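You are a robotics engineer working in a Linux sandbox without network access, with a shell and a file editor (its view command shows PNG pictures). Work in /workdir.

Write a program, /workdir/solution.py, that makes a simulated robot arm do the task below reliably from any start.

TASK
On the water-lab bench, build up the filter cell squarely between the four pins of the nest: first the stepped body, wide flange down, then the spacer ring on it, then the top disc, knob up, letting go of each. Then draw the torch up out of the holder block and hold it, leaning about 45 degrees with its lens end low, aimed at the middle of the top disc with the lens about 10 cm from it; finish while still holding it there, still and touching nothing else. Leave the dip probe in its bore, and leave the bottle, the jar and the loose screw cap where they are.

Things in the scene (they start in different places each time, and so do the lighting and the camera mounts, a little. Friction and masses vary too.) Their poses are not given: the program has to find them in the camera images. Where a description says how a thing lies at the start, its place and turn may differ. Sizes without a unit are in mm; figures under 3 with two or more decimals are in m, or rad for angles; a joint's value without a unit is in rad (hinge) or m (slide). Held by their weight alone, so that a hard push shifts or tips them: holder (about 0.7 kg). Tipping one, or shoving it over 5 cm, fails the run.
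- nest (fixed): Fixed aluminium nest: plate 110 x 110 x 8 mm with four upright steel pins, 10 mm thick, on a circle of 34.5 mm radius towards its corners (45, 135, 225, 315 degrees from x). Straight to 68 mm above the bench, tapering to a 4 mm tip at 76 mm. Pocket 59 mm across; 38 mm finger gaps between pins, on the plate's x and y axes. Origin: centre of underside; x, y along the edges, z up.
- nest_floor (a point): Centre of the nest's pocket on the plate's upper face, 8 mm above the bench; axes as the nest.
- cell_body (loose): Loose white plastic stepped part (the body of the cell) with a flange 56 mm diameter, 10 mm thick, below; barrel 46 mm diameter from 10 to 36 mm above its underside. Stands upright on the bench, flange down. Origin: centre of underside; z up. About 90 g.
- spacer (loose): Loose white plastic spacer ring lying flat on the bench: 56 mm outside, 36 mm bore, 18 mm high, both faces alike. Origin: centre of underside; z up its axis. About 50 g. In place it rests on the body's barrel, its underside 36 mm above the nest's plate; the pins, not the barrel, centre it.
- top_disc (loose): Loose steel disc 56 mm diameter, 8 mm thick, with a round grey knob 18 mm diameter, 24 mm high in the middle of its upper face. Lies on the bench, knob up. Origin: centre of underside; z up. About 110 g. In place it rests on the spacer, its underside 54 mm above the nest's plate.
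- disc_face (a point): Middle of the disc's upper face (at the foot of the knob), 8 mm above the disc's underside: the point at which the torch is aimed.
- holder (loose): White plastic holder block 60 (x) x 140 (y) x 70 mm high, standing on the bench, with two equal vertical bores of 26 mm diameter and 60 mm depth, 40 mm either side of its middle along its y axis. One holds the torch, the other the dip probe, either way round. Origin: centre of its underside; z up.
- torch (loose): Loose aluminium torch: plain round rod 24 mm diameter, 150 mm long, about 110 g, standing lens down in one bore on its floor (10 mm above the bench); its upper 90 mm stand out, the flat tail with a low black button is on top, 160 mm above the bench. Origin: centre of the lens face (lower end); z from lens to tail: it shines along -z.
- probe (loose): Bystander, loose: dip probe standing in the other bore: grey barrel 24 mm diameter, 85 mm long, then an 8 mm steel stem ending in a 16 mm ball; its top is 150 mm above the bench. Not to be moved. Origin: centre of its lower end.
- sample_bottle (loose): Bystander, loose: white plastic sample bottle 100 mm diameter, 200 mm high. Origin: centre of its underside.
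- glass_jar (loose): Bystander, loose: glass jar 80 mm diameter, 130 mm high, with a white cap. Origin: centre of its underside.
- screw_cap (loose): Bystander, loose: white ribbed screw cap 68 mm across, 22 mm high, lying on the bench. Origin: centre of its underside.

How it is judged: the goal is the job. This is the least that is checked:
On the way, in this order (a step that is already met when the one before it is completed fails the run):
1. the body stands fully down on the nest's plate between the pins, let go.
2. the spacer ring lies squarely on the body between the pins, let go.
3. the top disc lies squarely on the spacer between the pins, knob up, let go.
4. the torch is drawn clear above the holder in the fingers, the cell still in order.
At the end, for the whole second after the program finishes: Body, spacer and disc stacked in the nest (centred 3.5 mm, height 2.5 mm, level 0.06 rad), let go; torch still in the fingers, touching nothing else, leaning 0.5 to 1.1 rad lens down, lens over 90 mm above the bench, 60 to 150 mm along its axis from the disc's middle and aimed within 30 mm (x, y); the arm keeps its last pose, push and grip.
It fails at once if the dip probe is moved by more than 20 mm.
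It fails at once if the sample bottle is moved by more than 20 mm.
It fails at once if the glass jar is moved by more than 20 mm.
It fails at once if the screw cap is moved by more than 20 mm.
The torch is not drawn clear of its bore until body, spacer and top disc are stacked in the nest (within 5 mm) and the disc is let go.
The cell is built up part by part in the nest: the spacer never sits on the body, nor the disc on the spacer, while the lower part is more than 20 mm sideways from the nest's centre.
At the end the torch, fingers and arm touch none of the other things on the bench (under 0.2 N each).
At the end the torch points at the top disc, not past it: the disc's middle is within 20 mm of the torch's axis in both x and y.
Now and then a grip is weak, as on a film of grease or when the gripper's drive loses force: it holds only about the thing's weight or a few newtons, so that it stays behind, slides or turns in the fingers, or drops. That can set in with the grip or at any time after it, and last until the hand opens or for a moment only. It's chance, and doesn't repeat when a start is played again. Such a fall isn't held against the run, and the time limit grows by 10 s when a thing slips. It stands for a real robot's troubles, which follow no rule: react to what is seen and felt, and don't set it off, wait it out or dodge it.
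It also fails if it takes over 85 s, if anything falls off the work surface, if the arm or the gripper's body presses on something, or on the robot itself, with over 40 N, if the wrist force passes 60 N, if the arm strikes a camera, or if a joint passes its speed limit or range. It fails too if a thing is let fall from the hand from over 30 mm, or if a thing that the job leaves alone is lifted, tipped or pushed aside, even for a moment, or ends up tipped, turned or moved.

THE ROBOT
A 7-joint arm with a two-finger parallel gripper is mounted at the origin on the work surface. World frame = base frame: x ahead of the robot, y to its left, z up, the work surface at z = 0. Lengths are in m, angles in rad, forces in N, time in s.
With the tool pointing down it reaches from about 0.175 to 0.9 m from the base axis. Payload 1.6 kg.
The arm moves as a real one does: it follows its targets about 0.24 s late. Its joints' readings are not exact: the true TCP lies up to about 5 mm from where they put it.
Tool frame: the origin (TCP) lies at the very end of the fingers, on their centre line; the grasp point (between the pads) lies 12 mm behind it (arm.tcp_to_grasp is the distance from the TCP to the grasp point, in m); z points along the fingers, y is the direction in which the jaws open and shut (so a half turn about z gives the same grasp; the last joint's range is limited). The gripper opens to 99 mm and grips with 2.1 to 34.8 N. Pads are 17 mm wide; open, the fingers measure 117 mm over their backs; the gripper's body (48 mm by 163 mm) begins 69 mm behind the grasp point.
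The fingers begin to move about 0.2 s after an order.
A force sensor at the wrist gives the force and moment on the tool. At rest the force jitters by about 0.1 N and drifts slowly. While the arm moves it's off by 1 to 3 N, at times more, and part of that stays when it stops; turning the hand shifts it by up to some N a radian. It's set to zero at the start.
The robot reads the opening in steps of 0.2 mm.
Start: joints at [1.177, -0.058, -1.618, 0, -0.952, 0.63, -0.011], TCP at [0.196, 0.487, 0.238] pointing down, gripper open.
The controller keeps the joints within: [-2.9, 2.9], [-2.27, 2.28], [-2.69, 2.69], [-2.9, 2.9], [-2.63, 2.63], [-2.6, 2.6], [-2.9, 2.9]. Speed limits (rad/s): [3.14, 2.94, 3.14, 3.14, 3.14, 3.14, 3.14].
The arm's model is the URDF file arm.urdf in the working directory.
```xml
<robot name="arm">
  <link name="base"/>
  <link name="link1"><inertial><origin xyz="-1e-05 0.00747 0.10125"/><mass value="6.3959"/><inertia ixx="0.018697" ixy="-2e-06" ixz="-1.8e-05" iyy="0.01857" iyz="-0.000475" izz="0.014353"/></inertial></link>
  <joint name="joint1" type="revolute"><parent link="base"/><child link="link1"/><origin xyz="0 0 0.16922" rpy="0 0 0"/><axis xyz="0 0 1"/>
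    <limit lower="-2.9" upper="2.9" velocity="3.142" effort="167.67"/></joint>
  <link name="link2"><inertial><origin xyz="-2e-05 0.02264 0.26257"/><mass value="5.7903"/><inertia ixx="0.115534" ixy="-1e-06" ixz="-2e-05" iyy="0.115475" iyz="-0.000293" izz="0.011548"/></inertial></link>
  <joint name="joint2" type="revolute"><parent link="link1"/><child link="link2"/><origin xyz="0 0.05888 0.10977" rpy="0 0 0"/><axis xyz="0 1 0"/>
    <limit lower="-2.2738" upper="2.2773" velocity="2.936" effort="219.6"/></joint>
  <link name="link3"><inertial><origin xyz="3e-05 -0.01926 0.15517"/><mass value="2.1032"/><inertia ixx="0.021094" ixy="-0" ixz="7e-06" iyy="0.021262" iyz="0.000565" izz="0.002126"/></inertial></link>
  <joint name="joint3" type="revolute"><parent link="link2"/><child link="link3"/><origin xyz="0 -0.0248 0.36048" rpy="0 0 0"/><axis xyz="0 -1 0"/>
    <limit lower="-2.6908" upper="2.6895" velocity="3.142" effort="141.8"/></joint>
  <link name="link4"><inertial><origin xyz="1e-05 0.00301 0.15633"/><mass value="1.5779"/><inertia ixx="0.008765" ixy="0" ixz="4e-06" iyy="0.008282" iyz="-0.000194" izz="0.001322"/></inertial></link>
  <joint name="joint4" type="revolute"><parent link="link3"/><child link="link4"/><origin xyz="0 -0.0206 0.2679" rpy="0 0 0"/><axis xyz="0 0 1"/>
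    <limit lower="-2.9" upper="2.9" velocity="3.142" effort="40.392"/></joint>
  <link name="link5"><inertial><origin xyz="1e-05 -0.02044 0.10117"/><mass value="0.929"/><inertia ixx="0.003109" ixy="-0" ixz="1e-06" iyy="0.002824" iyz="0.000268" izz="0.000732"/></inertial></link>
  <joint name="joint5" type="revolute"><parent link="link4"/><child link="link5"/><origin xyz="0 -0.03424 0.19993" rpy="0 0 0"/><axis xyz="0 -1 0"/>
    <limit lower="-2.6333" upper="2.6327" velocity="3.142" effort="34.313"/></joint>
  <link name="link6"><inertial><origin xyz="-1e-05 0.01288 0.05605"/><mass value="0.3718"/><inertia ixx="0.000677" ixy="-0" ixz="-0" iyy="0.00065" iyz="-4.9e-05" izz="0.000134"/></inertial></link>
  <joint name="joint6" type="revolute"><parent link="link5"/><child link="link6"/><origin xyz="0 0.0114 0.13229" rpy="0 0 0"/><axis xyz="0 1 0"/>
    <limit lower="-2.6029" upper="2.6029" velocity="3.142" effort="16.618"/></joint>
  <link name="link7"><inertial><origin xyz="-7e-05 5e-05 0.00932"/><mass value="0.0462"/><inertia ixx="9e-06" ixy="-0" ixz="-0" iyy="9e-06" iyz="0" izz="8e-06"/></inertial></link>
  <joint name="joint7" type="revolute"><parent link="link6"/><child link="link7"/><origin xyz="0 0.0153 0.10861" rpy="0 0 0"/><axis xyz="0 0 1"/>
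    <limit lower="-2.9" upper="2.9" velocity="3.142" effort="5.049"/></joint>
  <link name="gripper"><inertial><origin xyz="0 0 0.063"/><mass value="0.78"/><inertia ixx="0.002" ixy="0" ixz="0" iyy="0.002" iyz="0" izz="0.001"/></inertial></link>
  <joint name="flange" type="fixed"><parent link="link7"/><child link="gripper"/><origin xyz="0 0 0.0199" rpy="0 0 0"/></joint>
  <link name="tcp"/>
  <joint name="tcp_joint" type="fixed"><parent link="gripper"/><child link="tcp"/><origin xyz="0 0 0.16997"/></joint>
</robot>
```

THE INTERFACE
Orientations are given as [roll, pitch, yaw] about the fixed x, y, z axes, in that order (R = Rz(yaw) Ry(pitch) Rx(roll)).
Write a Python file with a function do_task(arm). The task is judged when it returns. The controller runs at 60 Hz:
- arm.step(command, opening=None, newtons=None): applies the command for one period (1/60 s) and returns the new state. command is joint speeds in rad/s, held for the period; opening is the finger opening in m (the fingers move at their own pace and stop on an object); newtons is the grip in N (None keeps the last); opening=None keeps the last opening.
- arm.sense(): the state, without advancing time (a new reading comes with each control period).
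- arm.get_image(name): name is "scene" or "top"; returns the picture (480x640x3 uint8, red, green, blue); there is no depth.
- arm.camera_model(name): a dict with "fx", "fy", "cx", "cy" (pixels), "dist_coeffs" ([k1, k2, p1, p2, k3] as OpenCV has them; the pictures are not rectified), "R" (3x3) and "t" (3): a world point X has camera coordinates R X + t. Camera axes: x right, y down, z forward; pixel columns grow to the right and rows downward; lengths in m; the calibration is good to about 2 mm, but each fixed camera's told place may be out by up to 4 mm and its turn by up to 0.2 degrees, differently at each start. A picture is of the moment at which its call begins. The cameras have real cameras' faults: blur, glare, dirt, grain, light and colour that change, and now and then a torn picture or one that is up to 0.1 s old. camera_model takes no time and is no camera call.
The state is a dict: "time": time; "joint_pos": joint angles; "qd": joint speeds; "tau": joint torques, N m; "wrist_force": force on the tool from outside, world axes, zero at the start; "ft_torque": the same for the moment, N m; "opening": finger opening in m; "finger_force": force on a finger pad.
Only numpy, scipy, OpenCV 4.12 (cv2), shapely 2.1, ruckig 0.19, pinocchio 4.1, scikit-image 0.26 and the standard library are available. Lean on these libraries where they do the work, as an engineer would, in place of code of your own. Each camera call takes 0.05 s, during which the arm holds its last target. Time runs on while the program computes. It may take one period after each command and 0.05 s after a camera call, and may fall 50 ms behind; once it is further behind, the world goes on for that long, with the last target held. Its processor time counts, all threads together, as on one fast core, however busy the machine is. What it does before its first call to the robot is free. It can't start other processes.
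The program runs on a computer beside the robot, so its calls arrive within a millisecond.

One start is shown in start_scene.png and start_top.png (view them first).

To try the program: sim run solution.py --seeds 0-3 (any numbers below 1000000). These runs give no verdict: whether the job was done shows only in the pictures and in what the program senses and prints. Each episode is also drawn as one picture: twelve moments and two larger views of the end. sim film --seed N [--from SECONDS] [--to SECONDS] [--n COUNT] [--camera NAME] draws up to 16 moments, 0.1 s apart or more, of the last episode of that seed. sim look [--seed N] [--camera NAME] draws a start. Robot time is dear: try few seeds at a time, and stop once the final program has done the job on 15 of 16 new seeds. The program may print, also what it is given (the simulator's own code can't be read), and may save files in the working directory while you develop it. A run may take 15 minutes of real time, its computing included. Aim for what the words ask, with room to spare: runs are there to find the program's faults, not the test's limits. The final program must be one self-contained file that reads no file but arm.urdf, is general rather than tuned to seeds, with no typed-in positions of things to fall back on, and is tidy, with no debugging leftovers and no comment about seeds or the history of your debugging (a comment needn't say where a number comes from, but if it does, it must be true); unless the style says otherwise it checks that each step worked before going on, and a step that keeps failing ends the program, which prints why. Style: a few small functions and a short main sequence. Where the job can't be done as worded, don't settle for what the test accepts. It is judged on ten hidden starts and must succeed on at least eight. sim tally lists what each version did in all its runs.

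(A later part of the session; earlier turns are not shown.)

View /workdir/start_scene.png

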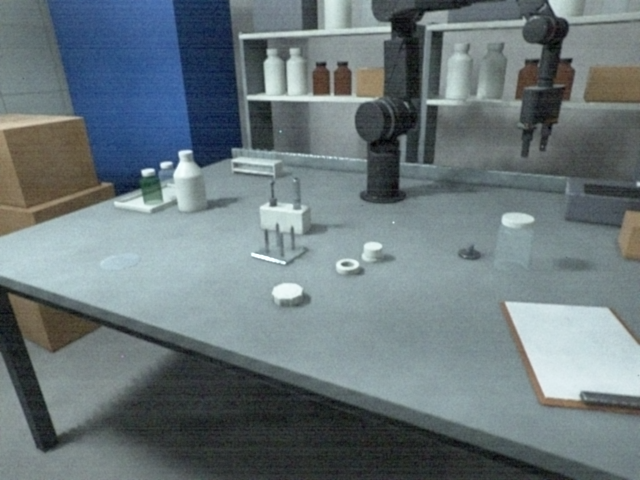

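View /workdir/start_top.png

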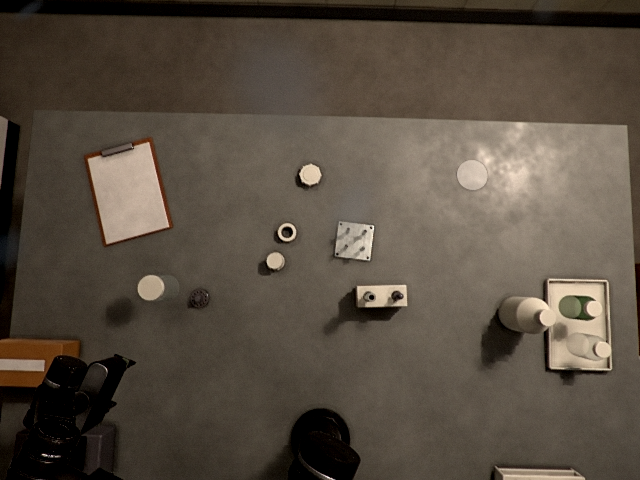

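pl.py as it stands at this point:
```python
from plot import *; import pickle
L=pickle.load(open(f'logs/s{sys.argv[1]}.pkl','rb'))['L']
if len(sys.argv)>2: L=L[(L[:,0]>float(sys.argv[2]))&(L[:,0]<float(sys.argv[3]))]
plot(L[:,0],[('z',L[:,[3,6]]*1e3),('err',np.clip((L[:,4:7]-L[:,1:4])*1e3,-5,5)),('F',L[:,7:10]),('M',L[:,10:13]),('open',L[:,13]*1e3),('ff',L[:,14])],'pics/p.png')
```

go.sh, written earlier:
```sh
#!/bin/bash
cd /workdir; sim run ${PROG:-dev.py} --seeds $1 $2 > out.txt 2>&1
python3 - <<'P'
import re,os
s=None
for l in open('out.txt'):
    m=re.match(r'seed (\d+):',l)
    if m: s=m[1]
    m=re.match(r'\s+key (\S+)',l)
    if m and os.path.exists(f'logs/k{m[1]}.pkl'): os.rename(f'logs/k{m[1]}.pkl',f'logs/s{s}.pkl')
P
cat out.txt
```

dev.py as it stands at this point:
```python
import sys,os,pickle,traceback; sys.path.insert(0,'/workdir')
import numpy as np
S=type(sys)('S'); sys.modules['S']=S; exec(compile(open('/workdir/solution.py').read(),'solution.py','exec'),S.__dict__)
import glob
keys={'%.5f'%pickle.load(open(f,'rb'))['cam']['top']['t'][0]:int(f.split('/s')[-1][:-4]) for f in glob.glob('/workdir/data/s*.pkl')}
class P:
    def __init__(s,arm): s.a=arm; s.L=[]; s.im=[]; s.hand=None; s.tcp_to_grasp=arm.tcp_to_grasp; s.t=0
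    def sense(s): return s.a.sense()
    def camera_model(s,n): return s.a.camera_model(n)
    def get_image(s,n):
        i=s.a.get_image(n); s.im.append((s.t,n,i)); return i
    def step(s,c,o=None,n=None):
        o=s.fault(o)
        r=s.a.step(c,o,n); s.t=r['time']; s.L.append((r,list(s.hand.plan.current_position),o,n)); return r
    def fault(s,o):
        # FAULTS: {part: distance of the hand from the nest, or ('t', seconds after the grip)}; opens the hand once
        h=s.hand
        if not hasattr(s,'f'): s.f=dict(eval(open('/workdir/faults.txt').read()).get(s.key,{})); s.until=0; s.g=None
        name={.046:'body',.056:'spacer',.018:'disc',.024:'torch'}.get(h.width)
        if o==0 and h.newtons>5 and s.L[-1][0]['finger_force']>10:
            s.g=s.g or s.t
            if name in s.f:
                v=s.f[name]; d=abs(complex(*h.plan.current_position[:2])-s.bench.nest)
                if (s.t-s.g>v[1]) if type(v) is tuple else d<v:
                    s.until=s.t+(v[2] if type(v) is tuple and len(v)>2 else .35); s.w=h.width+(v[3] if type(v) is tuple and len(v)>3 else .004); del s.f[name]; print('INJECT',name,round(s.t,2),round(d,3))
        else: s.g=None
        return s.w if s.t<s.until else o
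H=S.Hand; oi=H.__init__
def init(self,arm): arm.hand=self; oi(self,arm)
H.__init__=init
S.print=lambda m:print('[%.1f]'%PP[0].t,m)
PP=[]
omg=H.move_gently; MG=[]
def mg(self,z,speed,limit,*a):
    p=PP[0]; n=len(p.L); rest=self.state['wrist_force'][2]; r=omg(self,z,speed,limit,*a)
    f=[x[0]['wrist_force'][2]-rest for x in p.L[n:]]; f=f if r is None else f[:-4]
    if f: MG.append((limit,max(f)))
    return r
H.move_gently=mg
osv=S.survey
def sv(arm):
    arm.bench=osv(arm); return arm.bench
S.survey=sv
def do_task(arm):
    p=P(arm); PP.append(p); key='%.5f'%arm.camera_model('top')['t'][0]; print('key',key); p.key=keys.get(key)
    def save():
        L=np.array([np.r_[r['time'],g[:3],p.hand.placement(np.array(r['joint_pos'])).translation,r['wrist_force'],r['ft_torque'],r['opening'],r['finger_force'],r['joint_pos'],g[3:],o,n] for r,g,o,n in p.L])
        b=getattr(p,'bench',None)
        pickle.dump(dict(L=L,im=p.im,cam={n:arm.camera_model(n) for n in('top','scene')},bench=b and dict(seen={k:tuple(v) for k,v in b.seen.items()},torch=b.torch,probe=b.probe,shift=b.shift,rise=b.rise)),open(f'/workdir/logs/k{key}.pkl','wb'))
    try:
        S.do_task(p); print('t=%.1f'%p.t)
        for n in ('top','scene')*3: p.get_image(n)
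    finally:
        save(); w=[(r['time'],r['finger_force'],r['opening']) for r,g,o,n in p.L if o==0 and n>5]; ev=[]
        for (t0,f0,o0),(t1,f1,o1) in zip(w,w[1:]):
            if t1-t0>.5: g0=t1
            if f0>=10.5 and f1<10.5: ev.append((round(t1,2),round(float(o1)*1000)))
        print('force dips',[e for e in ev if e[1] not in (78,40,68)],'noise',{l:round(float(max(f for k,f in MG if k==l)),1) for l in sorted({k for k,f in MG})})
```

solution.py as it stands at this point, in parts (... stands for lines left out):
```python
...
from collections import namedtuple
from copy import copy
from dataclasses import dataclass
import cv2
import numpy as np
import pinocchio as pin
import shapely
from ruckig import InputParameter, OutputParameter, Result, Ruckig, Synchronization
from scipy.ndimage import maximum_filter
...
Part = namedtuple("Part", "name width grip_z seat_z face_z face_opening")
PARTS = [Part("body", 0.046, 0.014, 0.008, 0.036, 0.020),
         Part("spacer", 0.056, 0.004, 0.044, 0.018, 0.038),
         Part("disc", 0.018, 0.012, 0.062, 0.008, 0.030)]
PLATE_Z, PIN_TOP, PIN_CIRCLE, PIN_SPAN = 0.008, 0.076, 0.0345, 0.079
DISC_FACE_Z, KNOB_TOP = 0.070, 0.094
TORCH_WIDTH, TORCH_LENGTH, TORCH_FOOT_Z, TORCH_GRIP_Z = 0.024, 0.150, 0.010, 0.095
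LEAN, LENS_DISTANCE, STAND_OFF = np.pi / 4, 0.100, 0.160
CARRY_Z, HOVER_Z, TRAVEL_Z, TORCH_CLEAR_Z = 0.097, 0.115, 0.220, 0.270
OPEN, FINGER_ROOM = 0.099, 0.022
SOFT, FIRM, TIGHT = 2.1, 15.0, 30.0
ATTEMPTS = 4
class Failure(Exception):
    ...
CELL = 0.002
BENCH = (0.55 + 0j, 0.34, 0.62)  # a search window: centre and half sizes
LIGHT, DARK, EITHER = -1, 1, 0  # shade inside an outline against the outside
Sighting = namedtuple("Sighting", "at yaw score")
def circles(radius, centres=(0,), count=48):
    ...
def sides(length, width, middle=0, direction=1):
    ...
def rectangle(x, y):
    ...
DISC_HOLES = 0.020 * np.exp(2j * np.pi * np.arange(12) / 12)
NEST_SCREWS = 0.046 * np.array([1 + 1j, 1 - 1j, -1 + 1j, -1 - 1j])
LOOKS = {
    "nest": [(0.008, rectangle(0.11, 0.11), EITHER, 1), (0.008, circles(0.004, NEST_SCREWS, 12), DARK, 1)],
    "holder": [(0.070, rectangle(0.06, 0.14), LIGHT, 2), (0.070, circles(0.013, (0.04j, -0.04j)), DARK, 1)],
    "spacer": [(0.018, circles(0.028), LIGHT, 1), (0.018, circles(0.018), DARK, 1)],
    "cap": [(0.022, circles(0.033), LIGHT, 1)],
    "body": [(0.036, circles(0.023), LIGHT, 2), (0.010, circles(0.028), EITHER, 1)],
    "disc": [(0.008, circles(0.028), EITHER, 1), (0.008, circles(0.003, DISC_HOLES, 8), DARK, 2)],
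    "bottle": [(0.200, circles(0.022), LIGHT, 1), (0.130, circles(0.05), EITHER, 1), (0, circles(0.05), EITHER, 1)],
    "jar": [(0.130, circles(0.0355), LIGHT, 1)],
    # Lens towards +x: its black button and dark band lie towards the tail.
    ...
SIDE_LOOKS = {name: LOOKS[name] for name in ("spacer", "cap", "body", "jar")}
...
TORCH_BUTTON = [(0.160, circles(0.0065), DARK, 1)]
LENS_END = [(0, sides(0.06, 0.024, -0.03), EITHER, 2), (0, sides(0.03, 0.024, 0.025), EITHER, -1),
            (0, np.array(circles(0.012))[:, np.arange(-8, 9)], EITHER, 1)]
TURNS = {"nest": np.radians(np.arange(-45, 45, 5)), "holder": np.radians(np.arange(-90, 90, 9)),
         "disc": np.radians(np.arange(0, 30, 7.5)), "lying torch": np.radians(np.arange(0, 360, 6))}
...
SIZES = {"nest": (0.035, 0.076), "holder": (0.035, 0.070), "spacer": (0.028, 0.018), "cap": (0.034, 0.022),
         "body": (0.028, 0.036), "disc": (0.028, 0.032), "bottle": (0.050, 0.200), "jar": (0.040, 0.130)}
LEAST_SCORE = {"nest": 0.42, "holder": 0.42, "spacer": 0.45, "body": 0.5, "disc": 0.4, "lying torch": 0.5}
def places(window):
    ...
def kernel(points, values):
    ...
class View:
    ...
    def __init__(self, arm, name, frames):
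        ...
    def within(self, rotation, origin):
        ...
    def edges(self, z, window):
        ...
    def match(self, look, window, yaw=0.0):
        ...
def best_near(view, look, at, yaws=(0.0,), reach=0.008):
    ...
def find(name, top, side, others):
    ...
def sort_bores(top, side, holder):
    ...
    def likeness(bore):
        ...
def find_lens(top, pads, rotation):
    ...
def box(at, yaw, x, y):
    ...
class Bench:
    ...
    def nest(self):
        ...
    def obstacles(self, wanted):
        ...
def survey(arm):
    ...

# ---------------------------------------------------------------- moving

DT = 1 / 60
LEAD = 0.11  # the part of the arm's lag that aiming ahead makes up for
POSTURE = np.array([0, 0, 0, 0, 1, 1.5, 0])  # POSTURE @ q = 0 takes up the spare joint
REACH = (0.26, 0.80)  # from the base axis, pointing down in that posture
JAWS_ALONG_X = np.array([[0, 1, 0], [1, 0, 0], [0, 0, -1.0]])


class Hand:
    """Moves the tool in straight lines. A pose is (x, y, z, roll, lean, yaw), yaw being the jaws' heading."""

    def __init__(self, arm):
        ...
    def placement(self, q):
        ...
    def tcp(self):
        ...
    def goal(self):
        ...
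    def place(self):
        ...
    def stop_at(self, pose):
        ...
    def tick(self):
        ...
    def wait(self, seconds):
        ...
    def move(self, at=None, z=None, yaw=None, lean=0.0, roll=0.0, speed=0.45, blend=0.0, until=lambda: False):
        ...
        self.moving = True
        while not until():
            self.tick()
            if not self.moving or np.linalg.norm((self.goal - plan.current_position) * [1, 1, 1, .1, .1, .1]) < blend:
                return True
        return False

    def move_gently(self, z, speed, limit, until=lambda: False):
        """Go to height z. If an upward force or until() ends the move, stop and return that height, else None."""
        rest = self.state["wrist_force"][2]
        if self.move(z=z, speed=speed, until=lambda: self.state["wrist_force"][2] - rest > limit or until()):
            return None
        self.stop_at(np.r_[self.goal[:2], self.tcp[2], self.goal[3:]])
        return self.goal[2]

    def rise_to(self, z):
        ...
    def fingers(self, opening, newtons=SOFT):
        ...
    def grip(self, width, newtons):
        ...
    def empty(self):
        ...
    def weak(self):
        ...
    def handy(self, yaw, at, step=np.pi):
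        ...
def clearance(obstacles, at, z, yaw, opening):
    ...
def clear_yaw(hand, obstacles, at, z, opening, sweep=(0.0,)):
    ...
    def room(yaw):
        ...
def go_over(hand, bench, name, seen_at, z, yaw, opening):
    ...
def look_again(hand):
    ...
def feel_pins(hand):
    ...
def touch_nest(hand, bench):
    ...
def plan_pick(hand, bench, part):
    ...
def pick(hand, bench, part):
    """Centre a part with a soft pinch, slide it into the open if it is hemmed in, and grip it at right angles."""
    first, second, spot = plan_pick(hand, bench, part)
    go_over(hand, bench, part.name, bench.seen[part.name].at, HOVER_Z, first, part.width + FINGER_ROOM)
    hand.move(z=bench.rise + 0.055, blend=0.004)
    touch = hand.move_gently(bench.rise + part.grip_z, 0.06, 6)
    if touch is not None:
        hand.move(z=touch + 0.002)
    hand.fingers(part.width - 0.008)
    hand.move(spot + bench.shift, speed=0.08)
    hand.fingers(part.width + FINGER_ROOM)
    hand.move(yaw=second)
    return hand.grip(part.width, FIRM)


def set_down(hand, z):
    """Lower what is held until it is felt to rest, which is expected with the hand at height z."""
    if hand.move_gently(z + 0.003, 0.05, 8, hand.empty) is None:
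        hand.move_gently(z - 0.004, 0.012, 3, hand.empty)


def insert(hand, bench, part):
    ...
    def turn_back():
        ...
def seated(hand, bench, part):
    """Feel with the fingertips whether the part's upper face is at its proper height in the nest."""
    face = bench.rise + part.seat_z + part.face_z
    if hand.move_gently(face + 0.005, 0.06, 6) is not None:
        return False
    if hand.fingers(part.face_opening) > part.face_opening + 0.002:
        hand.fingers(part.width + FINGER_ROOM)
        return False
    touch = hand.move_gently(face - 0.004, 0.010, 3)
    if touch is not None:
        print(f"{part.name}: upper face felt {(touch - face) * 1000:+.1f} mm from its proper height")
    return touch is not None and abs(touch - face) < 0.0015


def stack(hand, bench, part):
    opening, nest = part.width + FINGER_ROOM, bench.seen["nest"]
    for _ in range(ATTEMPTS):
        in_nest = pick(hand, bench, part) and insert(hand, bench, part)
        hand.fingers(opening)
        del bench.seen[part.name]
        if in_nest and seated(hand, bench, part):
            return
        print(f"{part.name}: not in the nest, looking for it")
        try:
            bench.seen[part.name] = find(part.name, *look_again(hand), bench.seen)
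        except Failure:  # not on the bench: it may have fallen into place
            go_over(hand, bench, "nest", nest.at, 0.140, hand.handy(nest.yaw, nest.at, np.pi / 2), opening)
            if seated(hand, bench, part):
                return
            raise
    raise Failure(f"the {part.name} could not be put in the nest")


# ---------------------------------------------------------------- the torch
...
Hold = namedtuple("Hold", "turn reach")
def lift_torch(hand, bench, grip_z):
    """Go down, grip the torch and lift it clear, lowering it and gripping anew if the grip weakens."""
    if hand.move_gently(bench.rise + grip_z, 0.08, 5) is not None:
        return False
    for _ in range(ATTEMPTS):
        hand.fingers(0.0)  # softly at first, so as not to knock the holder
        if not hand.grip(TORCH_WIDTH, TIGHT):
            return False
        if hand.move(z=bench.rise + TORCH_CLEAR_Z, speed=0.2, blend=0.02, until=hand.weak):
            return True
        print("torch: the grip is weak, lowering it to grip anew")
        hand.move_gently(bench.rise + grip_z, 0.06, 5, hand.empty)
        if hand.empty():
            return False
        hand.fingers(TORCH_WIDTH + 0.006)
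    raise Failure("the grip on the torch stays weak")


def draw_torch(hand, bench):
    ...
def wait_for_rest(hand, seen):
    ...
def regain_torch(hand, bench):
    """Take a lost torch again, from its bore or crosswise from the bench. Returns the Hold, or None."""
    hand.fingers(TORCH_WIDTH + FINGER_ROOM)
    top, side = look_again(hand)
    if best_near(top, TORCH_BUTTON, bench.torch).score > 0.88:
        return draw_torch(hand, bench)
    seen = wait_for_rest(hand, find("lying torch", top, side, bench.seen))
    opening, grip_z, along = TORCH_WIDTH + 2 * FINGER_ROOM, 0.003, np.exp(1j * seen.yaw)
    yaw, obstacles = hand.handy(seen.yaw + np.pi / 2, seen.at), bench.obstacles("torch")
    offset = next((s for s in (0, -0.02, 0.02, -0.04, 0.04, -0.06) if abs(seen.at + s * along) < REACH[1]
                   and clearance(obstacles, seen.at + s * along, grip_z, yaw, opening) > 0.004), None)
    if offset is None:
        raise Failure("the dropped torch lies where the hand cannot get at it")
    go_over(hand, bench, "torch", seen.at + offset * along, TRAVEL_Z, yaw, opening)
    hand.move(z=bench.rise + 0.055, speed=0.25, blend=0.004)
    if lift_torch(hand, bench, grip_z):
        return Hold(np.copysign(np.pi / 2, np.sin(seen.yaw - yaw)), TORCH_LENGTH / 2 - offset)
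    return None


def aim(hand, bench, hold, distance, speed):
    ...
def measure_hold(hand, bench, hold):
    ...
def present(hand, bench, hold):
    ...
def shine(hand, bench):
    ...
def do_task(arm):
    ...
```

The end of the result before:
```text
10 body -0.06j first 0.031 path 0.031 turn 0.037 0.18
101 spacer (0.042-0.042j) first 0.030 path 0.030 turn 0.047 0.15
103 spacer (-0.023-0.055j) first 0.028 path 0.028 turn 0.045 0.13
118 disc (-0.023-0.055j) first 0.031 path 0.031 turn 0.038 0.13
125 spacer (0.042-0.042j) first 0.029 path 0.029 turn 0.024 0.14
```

```bash
cd /workdir; python3 - <<'E'
d=open('dev.py').read()
d=d.replace("arm.bench=osv(arm);","arm.bench=osv(arm); arm.bench.shift=eval(open('/workdir/faults.txt').read()).get(arm.key,{}).get('shift',0j);")
d=d.replace("r=s.a.step(c,o,n); s.t=r['time'];","""r=s.a.step(c,o,n); s.t=r['time']
        nm={.046:'body',.056:'spacer',.018:'disc',.024:'torch'}.get(s.hand.width); w=s.f.get('weak',{})
        if s.g and nm in w and s.t-s.g>w[nm]: del w[nm]; s.wk=s.t+.15; print('FAKE WEAK',nm,round(s.t,2))
        if s.t<getattr(s,'wk',0): r=dict(r,finger_force=5.)
       """)
open('dev.py','w').write(d)
E
cat > faults.txt <<'E'
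{100:{'shift':.008+.008j,'weak':{'body':.8,'torch':1.0}},110:{'shift':-.009-.012j,'weak':{'spacer':.3,'torch':3.6}}}
E
for s in 100 110 118 125; do ./go.sh $s; done
```

```text
seed 100: ran (71.29 s, 1.96 s of it while the program computed)
  peaks (forces smoothed over 0.04 s; joint_speed as a share of its limit): {'wrist_N': 10.05, 'joint_speed': 0.7}
  printed:
    key -0.03912
    [12.0] nest felt 7.8 mm from where it was seen
    FAKE WEAK body 18.23
    [22.2] body: not in the nest, looking for it
    [35.9] body: upper face felt +0.1 mm from its proper height
    [46.8] spacer: upper face felt +0.1 mm from its proper height
    [57.4] disc: upper face felt +0.1 mm from its proper height
    FAKE WEAK torch 61.62
    [61.6] torch: the grip is weak, lowering it to grip anew
    [68.3] torch: lens seen 96 mm from the pads, turned -1.5 degrees
    [69.6] done: the cell is stacked and the torch is aimed at it
    t=69.6
    force dips [(18.23, 46), (61.62, 23)] noise {3: 0.7, 5: 1.9, 6: 2.9, 8: 1.8}
seed 100 drawn, picture: /workdir/pics/film_67_100.png
1 run
seed 110: ran (24.72 s, 1.62 s of it while the program computed)
  peaks (forces smoothed over 0.04 s; joint_speed as a share of its limit): {'wrist_N': 38.56, 'joint_speed': 0.7}
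  printed:
    key -0.02525
    [23.1] stopped: the nest's pins are not where they were seen
    t=23.1
    force dips [] noise {6: 1.8}
seed 110 drawn, picture: /workdir/pics/film_68_110.png
1 run
seed 118: ran (55.15 s, 1.62 s of it while the program computed)
  peaks (forces smoothed over 0.04 s; joint_speed as a share of its limit): {'wrist_N': 9.62, 'joint_speed': 0.7}
  printed:
    key -0.03411
    [11.8] nest felt 4.1 mm from where it was seen
    [23.4] body: upper face felt -0.2 mm from its proper height
    [34.1] spacer: upper face felt -0.2 mm from its proper height
    [46.0] disc: upper face felt -0.2 mm from its proper height
    [52.2] torch: lens seen 98 mm from the pads, turned -1.5 degrees
    [53.5] done: the cell is stacked and the torch is aimed at it
    t=53.5
    force dips [] noise {3: 1.2, 5: 3.1, 6: 3.6, 8: 0.9}
seed 118 drawn, picture: /workdir/pics/film_69_118.png
1 run
seed 125: ran (55.68 s, 1.5 s of it while the program computed)
  peaks (forces smoothed over 0.04 s; joint_speed as a share of its limit): {'wrist_N': 12.71, 'joint_speed': 0.7}
  printed:
    key -0.02386
    [11.5] nest felt 5.9 mm from where it was seen
    [23.8] body: upper face felt -0.2 mm from its proper height
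    [36.1] spacer: upper face felt -0.2 mm from its proper height
    [46.2] disc: upper face felt -0.1 mm from its proper height
    [52.7] torch: lens seen 96 mm from the pads, turned +0.0 degrees
    [54.1] done: the cell is stacked and the torch is aimed at it
    t=54.1
    force dips [] noise {3: 1.4, 5: 0.8, 6: 2.5, 8: 1.4}
seed 125 drawn, picture: /workdir/pics/film_70_125.png
1 run
```

```bash
cd /workdir; python3 pl.py 110; python3 - <<'E'
import pickle,numpy as np
d=pickle.load(open('logs/s110.pkl','rb')); L=d['L']; n=d['bench']['seen']['nest']; print(n,d['bench']['shift'])
for t in np.arange(4,23,.5):
    r=L[abs(L[:,0]-t).argmin()]; print(round(r[0],1),np.round((r[1]+1j*r[2]-n[0])*1e3,1),round(r[6]*1e3,1),round(np.degrees(r[24])),round(r[13]*1e3,1),r[7:10].round(1),r[10:13].round(2))
E
grep -n "def feel_pins" -A 42 solution.py
```

View /workdir/pics/p.png

```text
(np.complex128(0.548-0.12922736542008934j), np.float64(0.0), 0.9450864791870117) (0.008153180229116447+0.0007200738029860369j)
4.0 (-10.7-11.6j) 219.4 135 99.1 [ 0.  -1.6  0.8] [-0.06 -0.1   0.03]
4.5 (-9.2-12j) 115.2 135 99.1 [-2.3 -0.1 -1.4] [ 0.03 -0.05  0.03]
5.0 (-9.1-12j) 84.9 135 99.1 [-1.2 -1.5 -0.4] [ 0.02 -0.05  0.04]
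5.5 (-9-12j) 53.9 135 99.1 [-0.9 -1.1 -0.2] [ 0.02 -0.05  0.03]
6.0 (-9-12j) 50.1 135 99.1 [-1.3 -1.  -0.1] [ 0.02 -0.04  0.03]
6.5 (-9-12j) 50.1 135 73.0 [-1.2 -0.9 -0.1] [ 0.03 -0.05  0.03]
7.0 (-9-12j) 50.1 135 98.8 [-1.3 -0.8 -0. ] [ 0.03 -0.05  0.04]
7.5 (-9-12j) 88.3 137 99.1 [-0.5 -1.   0.2] [ 0.02 -0.06  0.02]
8.0 (-9-12j) 88.7 186 99.1 [0.3 1.4 0.1] [-0.03  0.02 -0.01]
8.5 (-9-12j) 88.7 225 99.1 [-0.3  5.1  0.2] [-0.15  0.03 -0.01]
9.0 (-8.8-11.8j) 77.6 225 96.2 [-9.4  9.1 41.9] [2.25 0.31 0.54]
9.5 (-5.2-8.2j) 86.7 207 99.1 [ 1.8  3.8 -0.2] [-0.13  0.03 -0.  ]
10.0 (-4.9-7.9j) 87.1 147 99.1 [ 0.1 -1.3 -1. ] [-0.01 -0.01 -0.  ]
10.5 (-4.8-7.8j) 87.2 135 99.1 [-1.8 -1.  -0.1] [ 0.02 -0.04  0.03]
11.0 (-4.8-7.8j) 59.8 135 99.1 [-1.6 -0.7 -0.3] [ 0.03 -0.04  0.03]
11.5 (-4.8-7.8j) 50.1 135 99.1 [-1.4 -0.7 -0.1] [ 0.03 -0.05  0.03]
12.0 (-4.8-7.8j) 50.1 135 73.0 [-1.4 -0.9 -0.1] [ 0.02 -0.05  0.02]
12.5 (-4.8-7.8j) 50.1 135 98.1 [-1.4 -0.8  0. ] [ 0.03 -0.05  0.03]
13.0 (-4.8-7.8j) 75.9 135 99.1 [-0.6 -0.9 -0.6] [ 0.02 -0.06  0.03]
13.5 (-4.8-7.8j) 88.7 172 99.1 [-0.6  0.6 -0. ] [-0.01 -0.    0.  ]
14.0 (-4.8-7.8j) 88.7 223 99.1 [0.6 3.6 0.1] [-0.13  0.03 -0.01]
14.5 (-4.8-7.8j) 81.5 225 99.1 [0.9 4.8 0.7] [-0.15  0.01 -0.01]
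15.0 (-0.8-3.8j) 86.3 218 99.1 [ 0.3  4.5 -0.3] [-0.15  0.01 -0.01]
15.5 (-0.7-3.7j) 87.2 161 99.1 [-0.2  1.6  0.3] [-0.04  0.01 -0.02]
16.0 (-0.5-3.5j) 87.4 135 99.1 [-1.4 -1.  -0.3] [ 0.03 -0.06  0.02]
16.5 (-0.5-3.5j) 67.6 135 99.1 [-1.2 -0.4  0.5] [ 0.03 -0.05  0.03]
17.0 (-0.5-3.5j) 49.9 135 99.1 [-1.5 -0.8  0. ] [ 0.02 -0.06  0.03]
17.5 (-0.5-3.5j) 50.1 135 82.7 [ 0.3 -5.1 -3.7] [-0.64 -0.23 -0.07]
18.0 (-0.5-3.5j) 50.0 135 98.8 [-1.4 -0.7 -0. ] [ 0.03 -0.06  0.02]
18.5 (1.6-5.6j) 84.6 136 99.1 [-2.1 -1.5  0.8] [ 0.02 -0.06  0.02]
19.0 (1.6-5.7j) 88.6 180 99.1 [-1.   0.1  0.5] [-0.01 -0.   -0.01]
19.5 (1.7-5.7j) 88.6 224 99.1 [ 0.5  4.8 -0.6] [-0.14  0.03 -0.  ]
20.0 (1.7-5.7j) 77.1 225 99.1 [1.1 4.8 0.8] [-0.15  0.01 -0.01]
20.5 (1.7-5.7j) 50.0 225 99.1 [ 0.7  4.7 -0.4] [-0.16  0.02 -0.01]
21.0 (1.7-5.7j) 50.1 225 95.4 [ 3.6  8.3 -3.9] [ 0.37 -0.32  0.02]
21.5 (1.7-5.7j) 50.1 225 98.8 [0.7 4.5 0. ] [-0.15  0.02 -0.01]
22.0 (7.9+0.5j) 84.6 224 99.1 [1.6 4.7 0.3] [-0.15  0.   -0.01]
22.5 (8+0.6j) 88.6 180 99.1 [-0.3  3.7  0.2] [-0.09  0.03 -0.02]
402:def feel_pins(hand):
403-    """Go down around two opposite pins and shut softly on them.
404-
405-    Returns how far their middle lies from the hand along the jaws, and whether that was measured or guessed."""
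406-    jaws, moment = np.exp(1j * hand.goal[5]), np.array(hand.state["ft_torque"])
407-    if hand.move_gently(0.050, 0.06, 6) is not None:  # a finger has landed on a pin: the moment tells which
408-        twist = complex(*(hand.state["ft_torque"] - moment)[:2])
409-        return -0.006 * np.sign((twist / jaws).imag) * jaws, False
410-    hand.wait(0.2)
411-    rest = hand.wait(0.1)
412-    spare = hand.fingers(PIN_SPAN - 0.006) - PIN_SPAN
413-    push = complex(*(hand.wait(0.1) - rest)[:2])
414-    yielded = complex(*hand.tcp[:2]) - hand.place
415-    offset = (yielded / jaws).real + np.clip((push / jaws).real / SOFT, -1, 1) * spare / 2
416-    hand.fingers(OPEN)
417-    return (offset * jaws, True) if spare > -0.002 else (0j, False)
418-
419-
420-def touch_nest(hand, bench):
421-    """Find the nest's centre along both diagonals, then the height of its plate."""
422-    middle = hand.handy(bench.seen["nest"].yaw, bench.nest, np.pi / 2)
423-    half_turn, measured_before = np.copysign(np.pi / 4, middle - hand.goal[5]), False
424-    hand.move(bench.nest, TRAVEL_Z, middle - half_turn, blend=0.02)
425-    hand.move(z=PIN_TOP + 0.020, blend=0.002)
426-    for count in range(6):
427-        offset, measured = feel_pins(hand)
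428-        bench.shift += offset
429-        if measured and measured_before and abs(offset) < 0.006:
430-            break
431-        measured_before = measured
432-        hand.move(bench.nest, PIN_TOP + 0.012, blend=0.005)
433-        hand.move(yaw=middle + half_turn * (-1) ** count)
434-    else:
435-        raise Failure("the nest's pins are not where they were seen")
436-    hand.move(bench.nest, PLATE_Z + 0.011, speed=0.1)
437-    touch = hand.move_gently(PLATE_Z - 0.010, 0.010, 3)
438-    if touch is None:
439-        raise Failure("the nest's plate cannot be felt")
440-    bench.rise = touch - PLATE_Z
441-    print(f"nest felt {abs(bench.shift) * 1000:.1f} mm from where it was seen")
442-
443-
444-# ---------------------------------------------------------------- the cell
```

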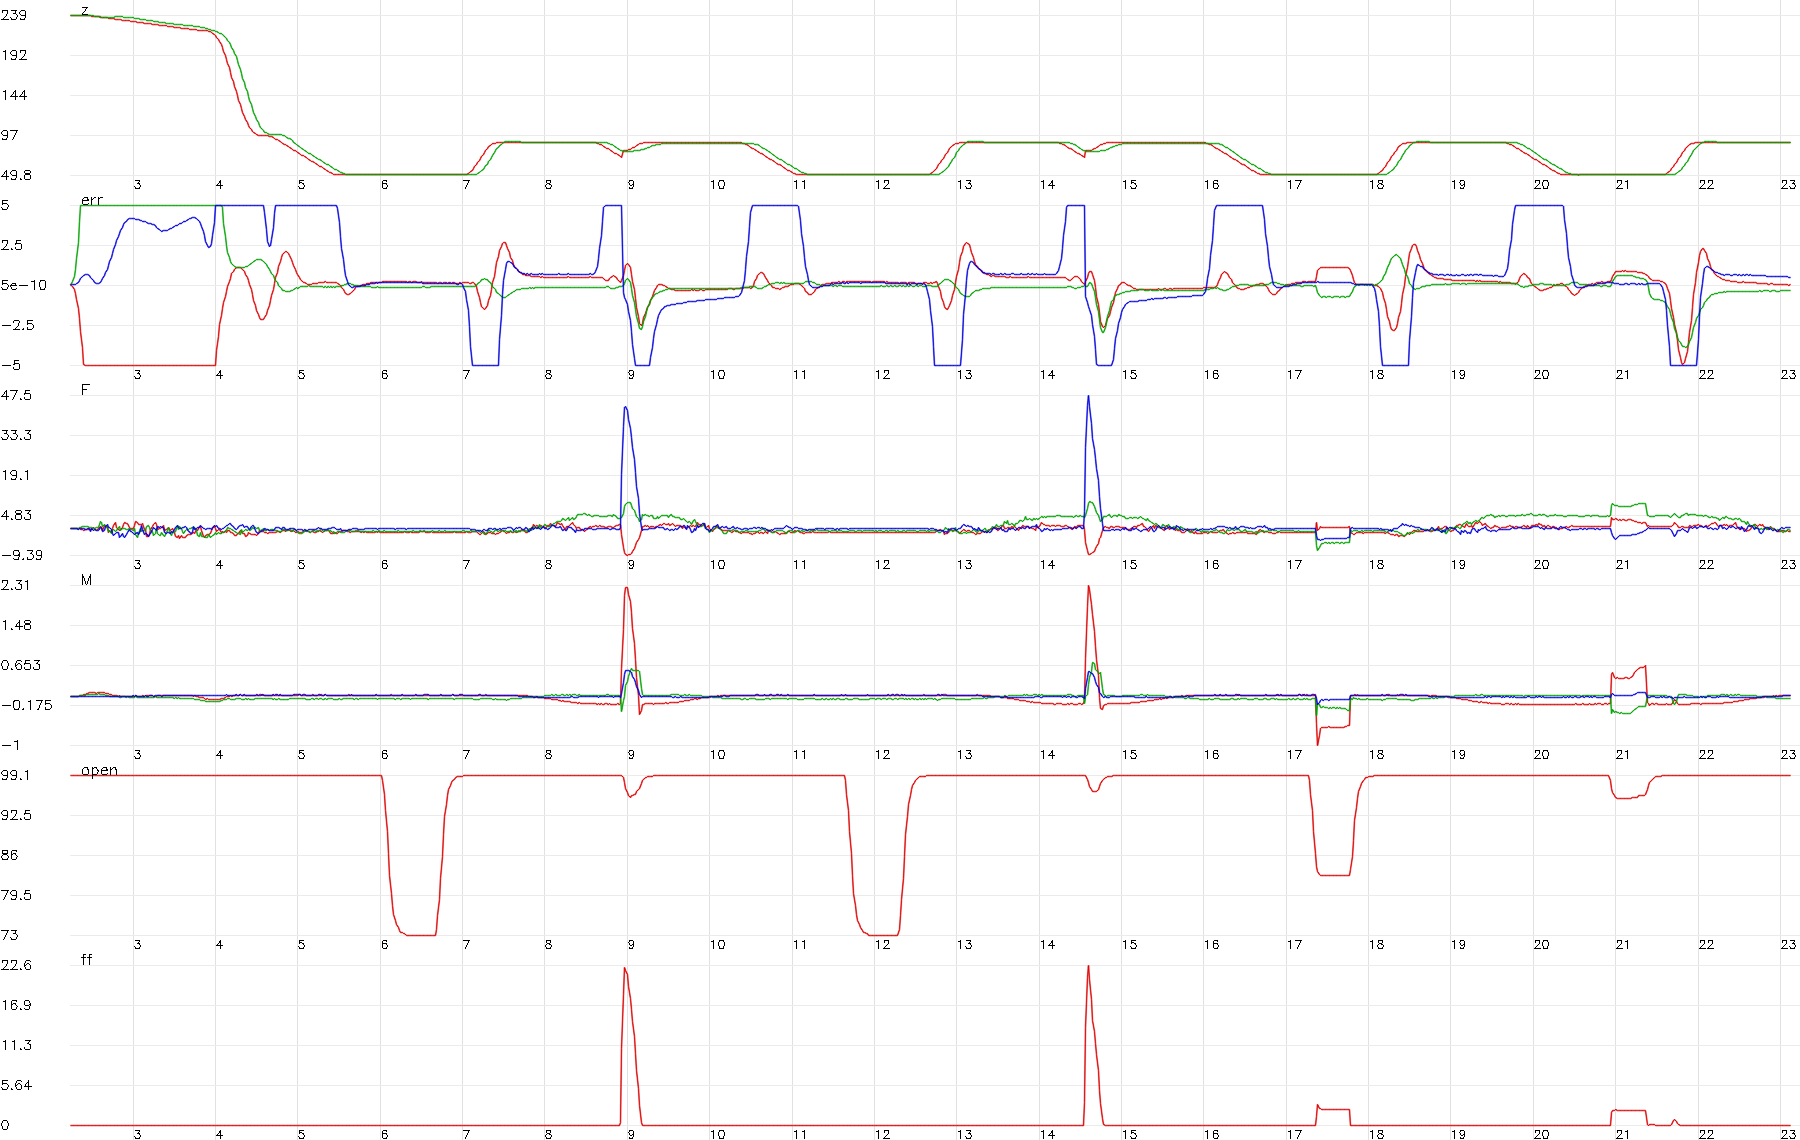

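```bash
cd /workdir; python3 - <<'E'
s=open('solution.py').read()
def rep(a,b):
    global s
    assert s.count(a)==1,(a,s.count(a)); s=s.replace(a,b)
rep('''    def move_gently(self, z, speed, limit, until=lambda: False):
        """Go to height z. If an upward force or until() ends the move, stop and return that height, else None."""
        rest = self.state["wrist_force"][2]
''','''    def move_gently(self, z, pace=APPROACH, until=lambda: False):
        """Go to height z. If an upward force or until() ends the move, stop and return that height, else None."""
        (speed, limit), rest = pace, self.state["wrist_force"][2]
''')
rep("JAWS_ALONG_X =","APPROACH, TOUCH = (0.045, 7.0), (0.010, 4.0)  # speed, and the force that stops the move\nJAWS_ALONG_X =")
rep("move_gently(0.050, 0.06, 6)","move_gently(0.055)")
rep("move_gently(PLATE_Z - 0.010, 0.010, 3)","move_gently(PLATE_Z - 0.010, TOUCH)")
rep("move_gently(bench.rise + part.grip_z, 0.06, 6)","move_gently(bench.rise + part.grip_z)")
rep("move_gently(z + 0.003, 0.05, 8, hand.empty)","move_gently(z + 0.003, APPROACH, hand.empty)")
rep("move_gently(z - 0.004, 0.012, 3, hand.empty)","move_gently(z - 0.004, TOUCH, hand.empty)")
rep("move_gently(face + 0.005, 0.06, 6)","move_gently(face + 0.005)")
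rep("move_gently(face - 0.004, 0.010, 3)","move_gently(face - 0.004, TOUCH)")
rep("move_gently(bench.rise + grip_z, 0.08, 5)","move_gently(bench.rise + grip_z)")
rep("move_gently(bench.rise + grip_z, 0.06, 5, hand.empty)","move_gently(bench.rise + grip_z, APPROACH, hand.empty)")
rep('''    hand.move(z=bench.rise + 0.055, blend=0.004)
    touch''','''    hand.move(z=bench.rise + SIZES[part.name][1] + 0.012, blend=0.002)
    touch''')
rep("hand.move(z=bench.rise + 0.055, speed=0.25, blend=0.004)","hand.move(z=bench.rise + 0.045, speed=0.25, blend=0.002)")
rep('''    Returns how far their middle lies from the hand along the jaws, and whether that was measured or guessed."""''',
    '''    Returns how far their middle lies from the hand along the jaws, and whether that was measured."""''')
rep("return -0.006 * np.sign","return -0.009 * np.sign")
a=s.index("    middle = hand.handy(bench.seen[\"nest\"].yaw"); b=s.index("    hand.move(bench.nest, PLATE_Z + 0.011")
s=s[:a]+'''    middle = hand.handy(bench.seen["nest"].yaw, bench.nest, np.pi / 2)
    half_turn, measured_before = np.copysign(np.pi / 4, middle - hand.goal[5]), False
    hand.move(bench.nest, TRAVEL_Z, middle - half_turn, blend=0.02)
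    hand.move(z=PIN_TOP + 0.016, blend=0.002)
    for count in range(8):
        offset, measured = feel_pins(hand)
        bench.shift += offset
        if measured and measured_before and abs(offset) < 0.006:
            break
        measured_before = measured
        hand.move(bench.nest, PIN_TOP + 0.012, blend=0.005)
        hand.move(yaw=middle + half_turn * (-1) ** count)
    else:
        raise Failure("the nest's pins are not where they were seen")
'''+s[b:]
a=s.index("def stack("); b=s.index("        print(f\"{part.name}: not in the nest, looking")
s=s[:a]+'''def stack(hand, bench, part):
    opening, nest = part.width + FINGER_ROOM, bench.seen["nest"]
    for _ in range(ATTEMPTS):
        gripped = pick(hand, bench, part)
        in_nest = gripped and insert(hand, bench, part)
        put_back = gripped and not in_nest and not hand.empty()
        hand.fingers(opening)
        seen = bench.seen.pop(part.name)
        if in_nest and seated(hand, bench, part):
            return
        if put_back:
            print(f"{part.name}: put back on the bench to grip it anew")
            bench.seen[part.name] = seen._replace(at=hand.place - bench.shift)
            continue
'''+s[b:]
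open('solution.py','w').write(s)
d=open('dev.py').read()
d=d.replace("def mg(self,z,speed,limit,*a):","def mg(self,z,pace=S.APPROACH,*a):").replace("r=omg(self,z,speed,limit,*a)","r=omg(self,z,pace,*a); limit=pace[1]")
open('dev.py','w').write(d)
E
cat > faults.txt <<'E'
{110:{'shift':-.004-.007j,'weak':{'spacer':.3,'torch':3.6}}}
E
./go.sh 110; sed -n '/^def feel_pins/,$p' solution.py
```

```text
seed 110: ran (73.49 s, 1.72 s of it while the program computed)
  peaks (forces smoothed over 0.04 s; joint_speed as a share of its limit): {'wrist_N': 11.37, 'joint_speed': 0.85}
  printed:
    key -0.02525
    [17.9] nest felt 8.4 mm from where it was seen
    [31.3] body: upper face felt -0.1 mm from its proper height
    FAKE WEAK spacer 37.03
    [40.0] spacer: put back on the bench to grip it anew
    [51.2] spacer: upper face felt -0.1 mm from its proper height
    [61.4] disc: upper face felt -0.1 mm from its proper height
    [68.2] torch: lens seen 98 mm from the pads, turned -1.5 degrees
    FAKE WEAK torch 68.87
    [70.4] torch: lens seen 98 mm from the pads, turned +0.0 degrees
    [71.8] done: the cell is stacked and the torch is aimed at it
    t=71.8
    force dips [(37.03, 56), (68.87, 23)] noise {4.0: 0.8, 7.0: 3.6}
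seed 110 drawn, picture: /workdir/pics/film_71_110.png
1 run
def feel_pins(hand):
    """Go down around two opposite pins and shut softly on them.

    Returns how far their middle lies from the hand along the jaws, and whether that was measured."""
    jaws, moment = np.exp(1j * hand.goal[5]), np.array(hand.state["ft_torque"])
    if hand.move_gently(0.055) is not None:  # a finger has landed on a pin: the moment tells which
        twist = complex(*(hand.state["ft_torque"] - moment)[:2])
        return -0.009 * np.sign((twist / jaws).imag) * jaws, False
    hand.wait(0.2)
    rest = hand.wait(0.1)
    spare = hand.fingers(PIN_SPAN - 0.006) - PIN_SPAN
    push = complex(*(hand.wait(0.1) - rest)[:2])
    yielded = complex(*hand.tcp[:2]) - hand.place
    offset = (yielded / jaws).real + np.clip((push / jaws).real / SOFT, -1, 1) * spare / 2
    hand.fingers(OPEN)
    return (offset * jaws, True) if spare > -0.002 else (0j, False)


def touch_nest(hand, bench):
    """Find the nest's centre along both diagonals, then the height of its plate."""
    middle = hand.handy(bench.seen["nest"].yaw, bench.nest, np.pi / 2)
    half_turn, measured_before = np.copysign(np.pi / 4, middle - hand.goal[5]), False
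    hand.move(bench.nest, TRAVEL_Z, middle - half_turn, blend=0.02)
    hand.move(z=PIN_TOP + 0.016, blend=0.002)
    for count in range(8):
        offset, measured = feel_pins(hand)
        bench.shift += offset
        if measured and measured_before and abs(offset) < 0.006:
            break
        measured_before = measured
        hand.move(bench.nest, PIN_TOP + 0.012, blend=0.005)
        hand.move(yaw=middle + half_turn * (-1) ** count)
    else:
        raise Failure("the nest's pins are not where they were seen")
    hand.move(bench.nest, PLATE_Z + 0.011, speed=0.1)
    touch = hand.move_gently(PLATE_Z - 0.010, TOUCH)
    if touch is None:
        raise Failure("the nest's plate cannot be felt")
    bench.rise = touch - PLATE_Z
    print(f"nest felt {abs(bench.shift) * 1000:.1f} mm from where it was seen")


# ---------------------------------------------------------------- the cell

def plan_pick(hand, bench, part):
    """Two headings of the jaws at right angles, and the place with room to turn from one to the other."""
    at, opening, obstacles = bench.seen[part.name].at, part.width + FINGER_ROOM, bench.obstacles(part.name)
    middle, room = clear_yaw(hand, obstacles, at, part.grip_z, opening, np.linspace(-1, 1, 5) * np.pi / 4)
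    if room > 0.012:
        half_turn = np.copysign(np.pi / 4, middle - hand.goal[5])
        return middle - half_turn, middle + half_turn, at
    first, room = clear_yaw(hand, obstacles, at, part.grip_z, opening)
    spots = at + np.outer([0.03, 0.06], np.exp(2j * np.pi * np.arange(16) / 16)).ravel()
    rooms = [min(clearance(obstacles, spot, 0, yaw, opening) for yaw in np.arange(12) * np.pi / 12) for spot in spots]
    if min(room, max(rooms)) == 0:
        raise Failure(f"there is no room to grip the {part.name}")
    return first, first + np.copysign(np.pi / 2, np.angle(at) + np.pi / 2 - first), spots[np.argmax(rooms)]


def pick(hand, bench, part):
    """Centre a part with a soft pinch, slide it into the open if it is hemmed in, and grip it at right angles."""
    first, second, spot = plan_pick(hand, bench, part)
    go_over(hand, bench, part.name, bench.seen[part.name].at, HOVER_Z, first, part.width + FINGER_ROOM)
    hand.move(z=bench.rise + SIZES[part.name][1] + 0.012, blend=0.002)
    touch = hand.move_gently(bench.rise + part.grip_z)
    if touch is not None:
        hand.move(z=touch + 0.002)
    hand.fingers(part.width - 0.008)
    hand.move(spot + bench.shift, speed=0.08)
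    hand.fingers(part.width + FINGER_ROOM)
    hand.move(yaw=second)
    return hand.grip(part.width, FIRM)


def set_down(hand, z):
    """Lower what is held until it is felt to rest, which is expected with the hand at height z."""
    if hand.move_gently(z + 0.003, APPROACH, hand.empty) is None:
        hand.move_gently(z - 0.004, TOUCH, hand.empty)


def insert(hand, bench, part):
    """Carry the gripped part into the nest; put it back if the grip weakens short of the pins or they bar its way.

    Afterwards it rests on something or has left the fingers. True if it may be in the nest."""
    def turn_back():
        return hand.weak() and abs(hand.place - bench.nest) > 0.12

    home, base = hand.goal, bench.rise + part.grip_z
    yaw = hand.handy(bench.seen["nest"].yaw, bench.nest, np.pi / 2)
    if hand.move(z=base + CARRY_Z, speed=0.25, blend=0.01, until=hand.weak):
        if hand.move(bench.nest, yaw=yaw, speed=0.35, until=turn_back):
            set_down(hand, base + part.seat_z)
            if hand.empty() or hand.tcp[2] - base < PIN_TOP - 0.009:
                return True
            hand.move(z=base + CARRY_Z, speed=0.15)
        hand.move(complex(*home[:2]), yaw=home[5], speed=0.35)
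    set_down(hand, home[2])
    return False


def seated(hand, bench, part):
    """Feel with the fingertips whether the part's upper face is at its proper height in the nest."""
    face = bench.rise + part.seat_z + part.face_z
    if hand.move_gently(face + 0.005) is not None:
        return False
    if hand.fingers(part.face_opening) > part.face_opening + 0.002:
        hand.fingers(part.width + FINGER_ROOM)
        return False
    touch = hand.move_gently(face - 0.004, TOUCH)
    if touch is not None:
        print(f"{part.name}: upper face felt {(touch - face) * 1000:+.1f} mm from its proper height")
    return touch is not None and abs(touch - face) < 0.0015


def stack(hand, bench, part):
    opening, nest = part.width + FINGER_ROOM, bench.seen["nest"]
    for _ in range(ATTEMPTS):
        gripped = pick(hand, bench, part)
        in_nest = gripped and insert(hand, bench, part)
        put_back = gripped and not in_nest and not hand.empty()
        hand.fingers(opening)
        seen = bench.seen.pop(part.name)
        if in_nest and seated(hand, bench, part):
            return
        if put_back:
            print(f"{part.name}: put back on the bench to grip it anew")
            bench.seen[part.name] = seen._replace(at=hand.place - bench.shift)
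            continue
        print(f"{part.name}: not in the nest, looking for it")
        try:
            bench.seen[part.name] = find(part.name, *look_again(hand), bench.seen)
        except Failure:  # not on the bench: it may have fallen into place
            go_over(hand, bench, "nest", nest.at, 0.140, hand.handy(nest.yaw, nest.at, np.pi / 2), opening)
            if seated(hand, bench, part):
                return
            raise
    raise Failure(f"the {part.name} could not be put in the nest")


# ---------------------------------------------------------------- the torch

# How the torch is held: its turn from the fingers' line about the jaws' axis, and its reach from pads to lens.
Hold = namedtuple("Hold", "turn reach")


def lift_torch(hand, bench, grip_z):
    """Go down, grip the torch and lift it clear, lowering it and gripping anew if the grip weakens."""
    if hand.move_gently(bench.rise + grip_z) is not None:
        return False
    for _ in range(ATTEMPTS):
        hand.fingers(0.0)  # softly at first, so as not to knock the holder
        if not hand.grip(TORCH_WIDTH, TIGHT):
            return False
        if hand.move(z=bench.rise + TORCH_CLEAR_Z, speed=0.2, blend=0.02, until=hand.weak):
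            return True
        print("torch: the grip is weak, lowering it to grip anew")
        hand.move_gently(bench.rise + grip_z, APPROACH, hand.empty)
        if hand.empty():
            return False
        hand.fingers(TORCH_WIDTH + 0.006)
    raise Failure("the grip on the torch stays weak")


def draw_torch(hand, bench):
    """Take the torch from its bore, gripping it far down along the fingers. Returns the Hold, or None."""
    opening = TORCH_WIDTH + FINGER_ROOM
    yaw, _ = clear_yaw(hand, bench.obstacles("torch"), bench.torch, TORCH_GRIP_Z, opening)
    go_over(hand, bench, "torch", bench.torch, 0.190, yaw, opening)
    if lift_torch(hand, bench, TORCH_GRIP_Z):
        return Hold(0.0, TORCH_GRIP_Z - TORCH_FOOT_Z + hand.arm.tcp_to_grasp)
    return None


def wait_for_rest(hand, seen):
    """Follow the lying torch in new pictures until it has stopped rolling."""
    for _ in range(12):
        before, yaws = seen, seen.yaw + np.radians(np.arange(-12, 13, 3))
        hand.wait(0.3)
        seen = best_near(View(hand.arm, "top", 3), LOOKS["lying torch"], seen.at, yaws, 0.08)
        if abs(seen.at - before.at) < 0.002 and seen.score > LEAST_SCORE["lying torch"]:
            return seen
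    raise Failure("the dropped torch does not come to rest in sight")


def regain_torch(hand, bench):
    """Take a lost torch again, from its bore or crosswise from the bench. Returns the Hold, or None."""
    hand.fingers(TORCH_WIDTH + FINGER_ROOM)
    top, side = look_again(hand)
    if best_near(top, TORCH_BUTTON, bench.torch).score > 0.88:
        return draw_torch(hand, bench)
    seen = wait_for_rest(hand, find("lying torch", top, side, bench.seen))
    opening, grip_z, along = TORCH_WIDTH + 2 * FINGER_ROOM, 0.003, np.exp(1j * seen.yaw)
    yaw, obstacles = hand.handy(seen.yaw + np.pi / 2, seen.at), bench.obstacles("torch")
    offset = next((s for s in (0, -0.02, 0.02, -0.04, 0.04, -0.06) if abs(seen.at + s * along) < REACH[1]
                   and clearance(obstacles, seen.at + s * along, grip_z, yaw, opening) > 0.004), None)
    if offset is None:
        raise Failure("the dropped torch lies where the hand cannot get at it")
    go_over(hand, bench, "torch", seen.at + offset * along, TRAVEL_Z, yaw, opening)
    hand.move(z=bench.rise + 0.045, speed=0.25, blend=0.002)
    if lift_torch(hand, bench, grip_z):
        return Hold(np.copysign(np.pi / 2, np.sin(seen.yaw - yaw)), TORCH_LENGTH / 2 - offset)
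    return None


def aim(hand, bench, hold, distance, speed):
    """Point the torch at the disc from a distance, from the robot's left; False if it drops on the way.

    A torch held along the fingers is leaned in the plane of the jaws, so that it rests on the lower finger."""
    heading = np.angle(bench.nest) + np.radians(105)
    crosswise = np.copysign(LEAN, hold.turn) if abs(hold.turn) > 1 else 0.0
    roll, lean, yaw = crosswise - hold.turn, LEAN - abs(crosswise), heading + np.sign(crosswise) * np.pi / 2
    back = np.array([np.sin(LEAN) * np.cos(heading), np.sin(LEAN) * np.sin(heading), np.cos(LEAN)])
    pads = [bench.nest.real, bench.nest.imag, bench.rise + DISC_FACE_Z] + (distance + hold.reach) * back
    tcp = pads - pin.rpy.rpyToMatrix(roll, lean, yaw) @ [0, 0, hand.arm.tcp_to_grasp]
    hand.move(complex(*tcp[:2]), tcp[2], yaw, lean, roll, speed, until=hand.empty)
    hand.wait(0.3)
    return not hand.empty()


def measure_hold(hand, bench, hold):
    """The Hold as the top camera shows it; the one given if the torch is hidden under the hand or is not made out."""
    if abs(hold.turn) < 1:
        rotation = pin.rpy.rpyToMatrix(hand.goal[3:])
        pads = hand.tcp + rotation @ [0, 0, hand.arm.tcp_to_grasp] - [bench.shift.real, bench.shift.imag, bench.rise]
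        turn, reach, score = find_lens(View(hand.arm, "top", 5), pads, rotation)
        if score > 0.55:
            print(f"torch: lens seen {reach * 1000:.0f} mm from the pads, turned {np.degrees(turn):+.1f} degrees")
            return Hold(turn, reach)
    print("torch: lens not made out, going by where it was gripped")
    return hold


def present(hand, bench, hold):
    """Stand off, see how the torch sits in the fingers and close in; again if it may have shifted since."""
    for _ in range(ATTEMPTS):
        if not aim(hand, bench, hold, STAND_OFF, 0.35):
            return False
        hand.faltered = was_weak = hand.weak()
        before, hold = hold, measure_hold(hand, bench, hold)
        if not aim(hand, bench, hold, LENS_DISTANCE, 0.15):
            return False
        hand.wait(0.3)
        steady = abs(hold.turn - before.turn) < 0.06 and abs(hold.reach - before.reach) < 0.007
        if not hand.faltered or (was_weak and steady):
            return not hand.empty()
    raise Failure("the torch keeps shifting in the fingers")


def shine(hand, bench):
    for attempt in range(ATTEMPTS):
        hold = regain_torch(hand, bench) if attempt else draw_torch(hand, bench)
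        if hold and present(hand, bench, hold):
            return
        print("torch: not in the fingers, looking for it")
    raise Failure("the torch could not be held")


def do_task(arm):
    hand = Hand(arm)
    try:
        bench = survey(arm)
        touch_nest(hand, bench)
        for part in PARTS:
            stack(hand, bench, part)
        shine(hand, bench)
        print("done: the cell is stacked and the torch is aimed at it")
    except Failure as failure:
        print(f"stopped: {failure}")
```

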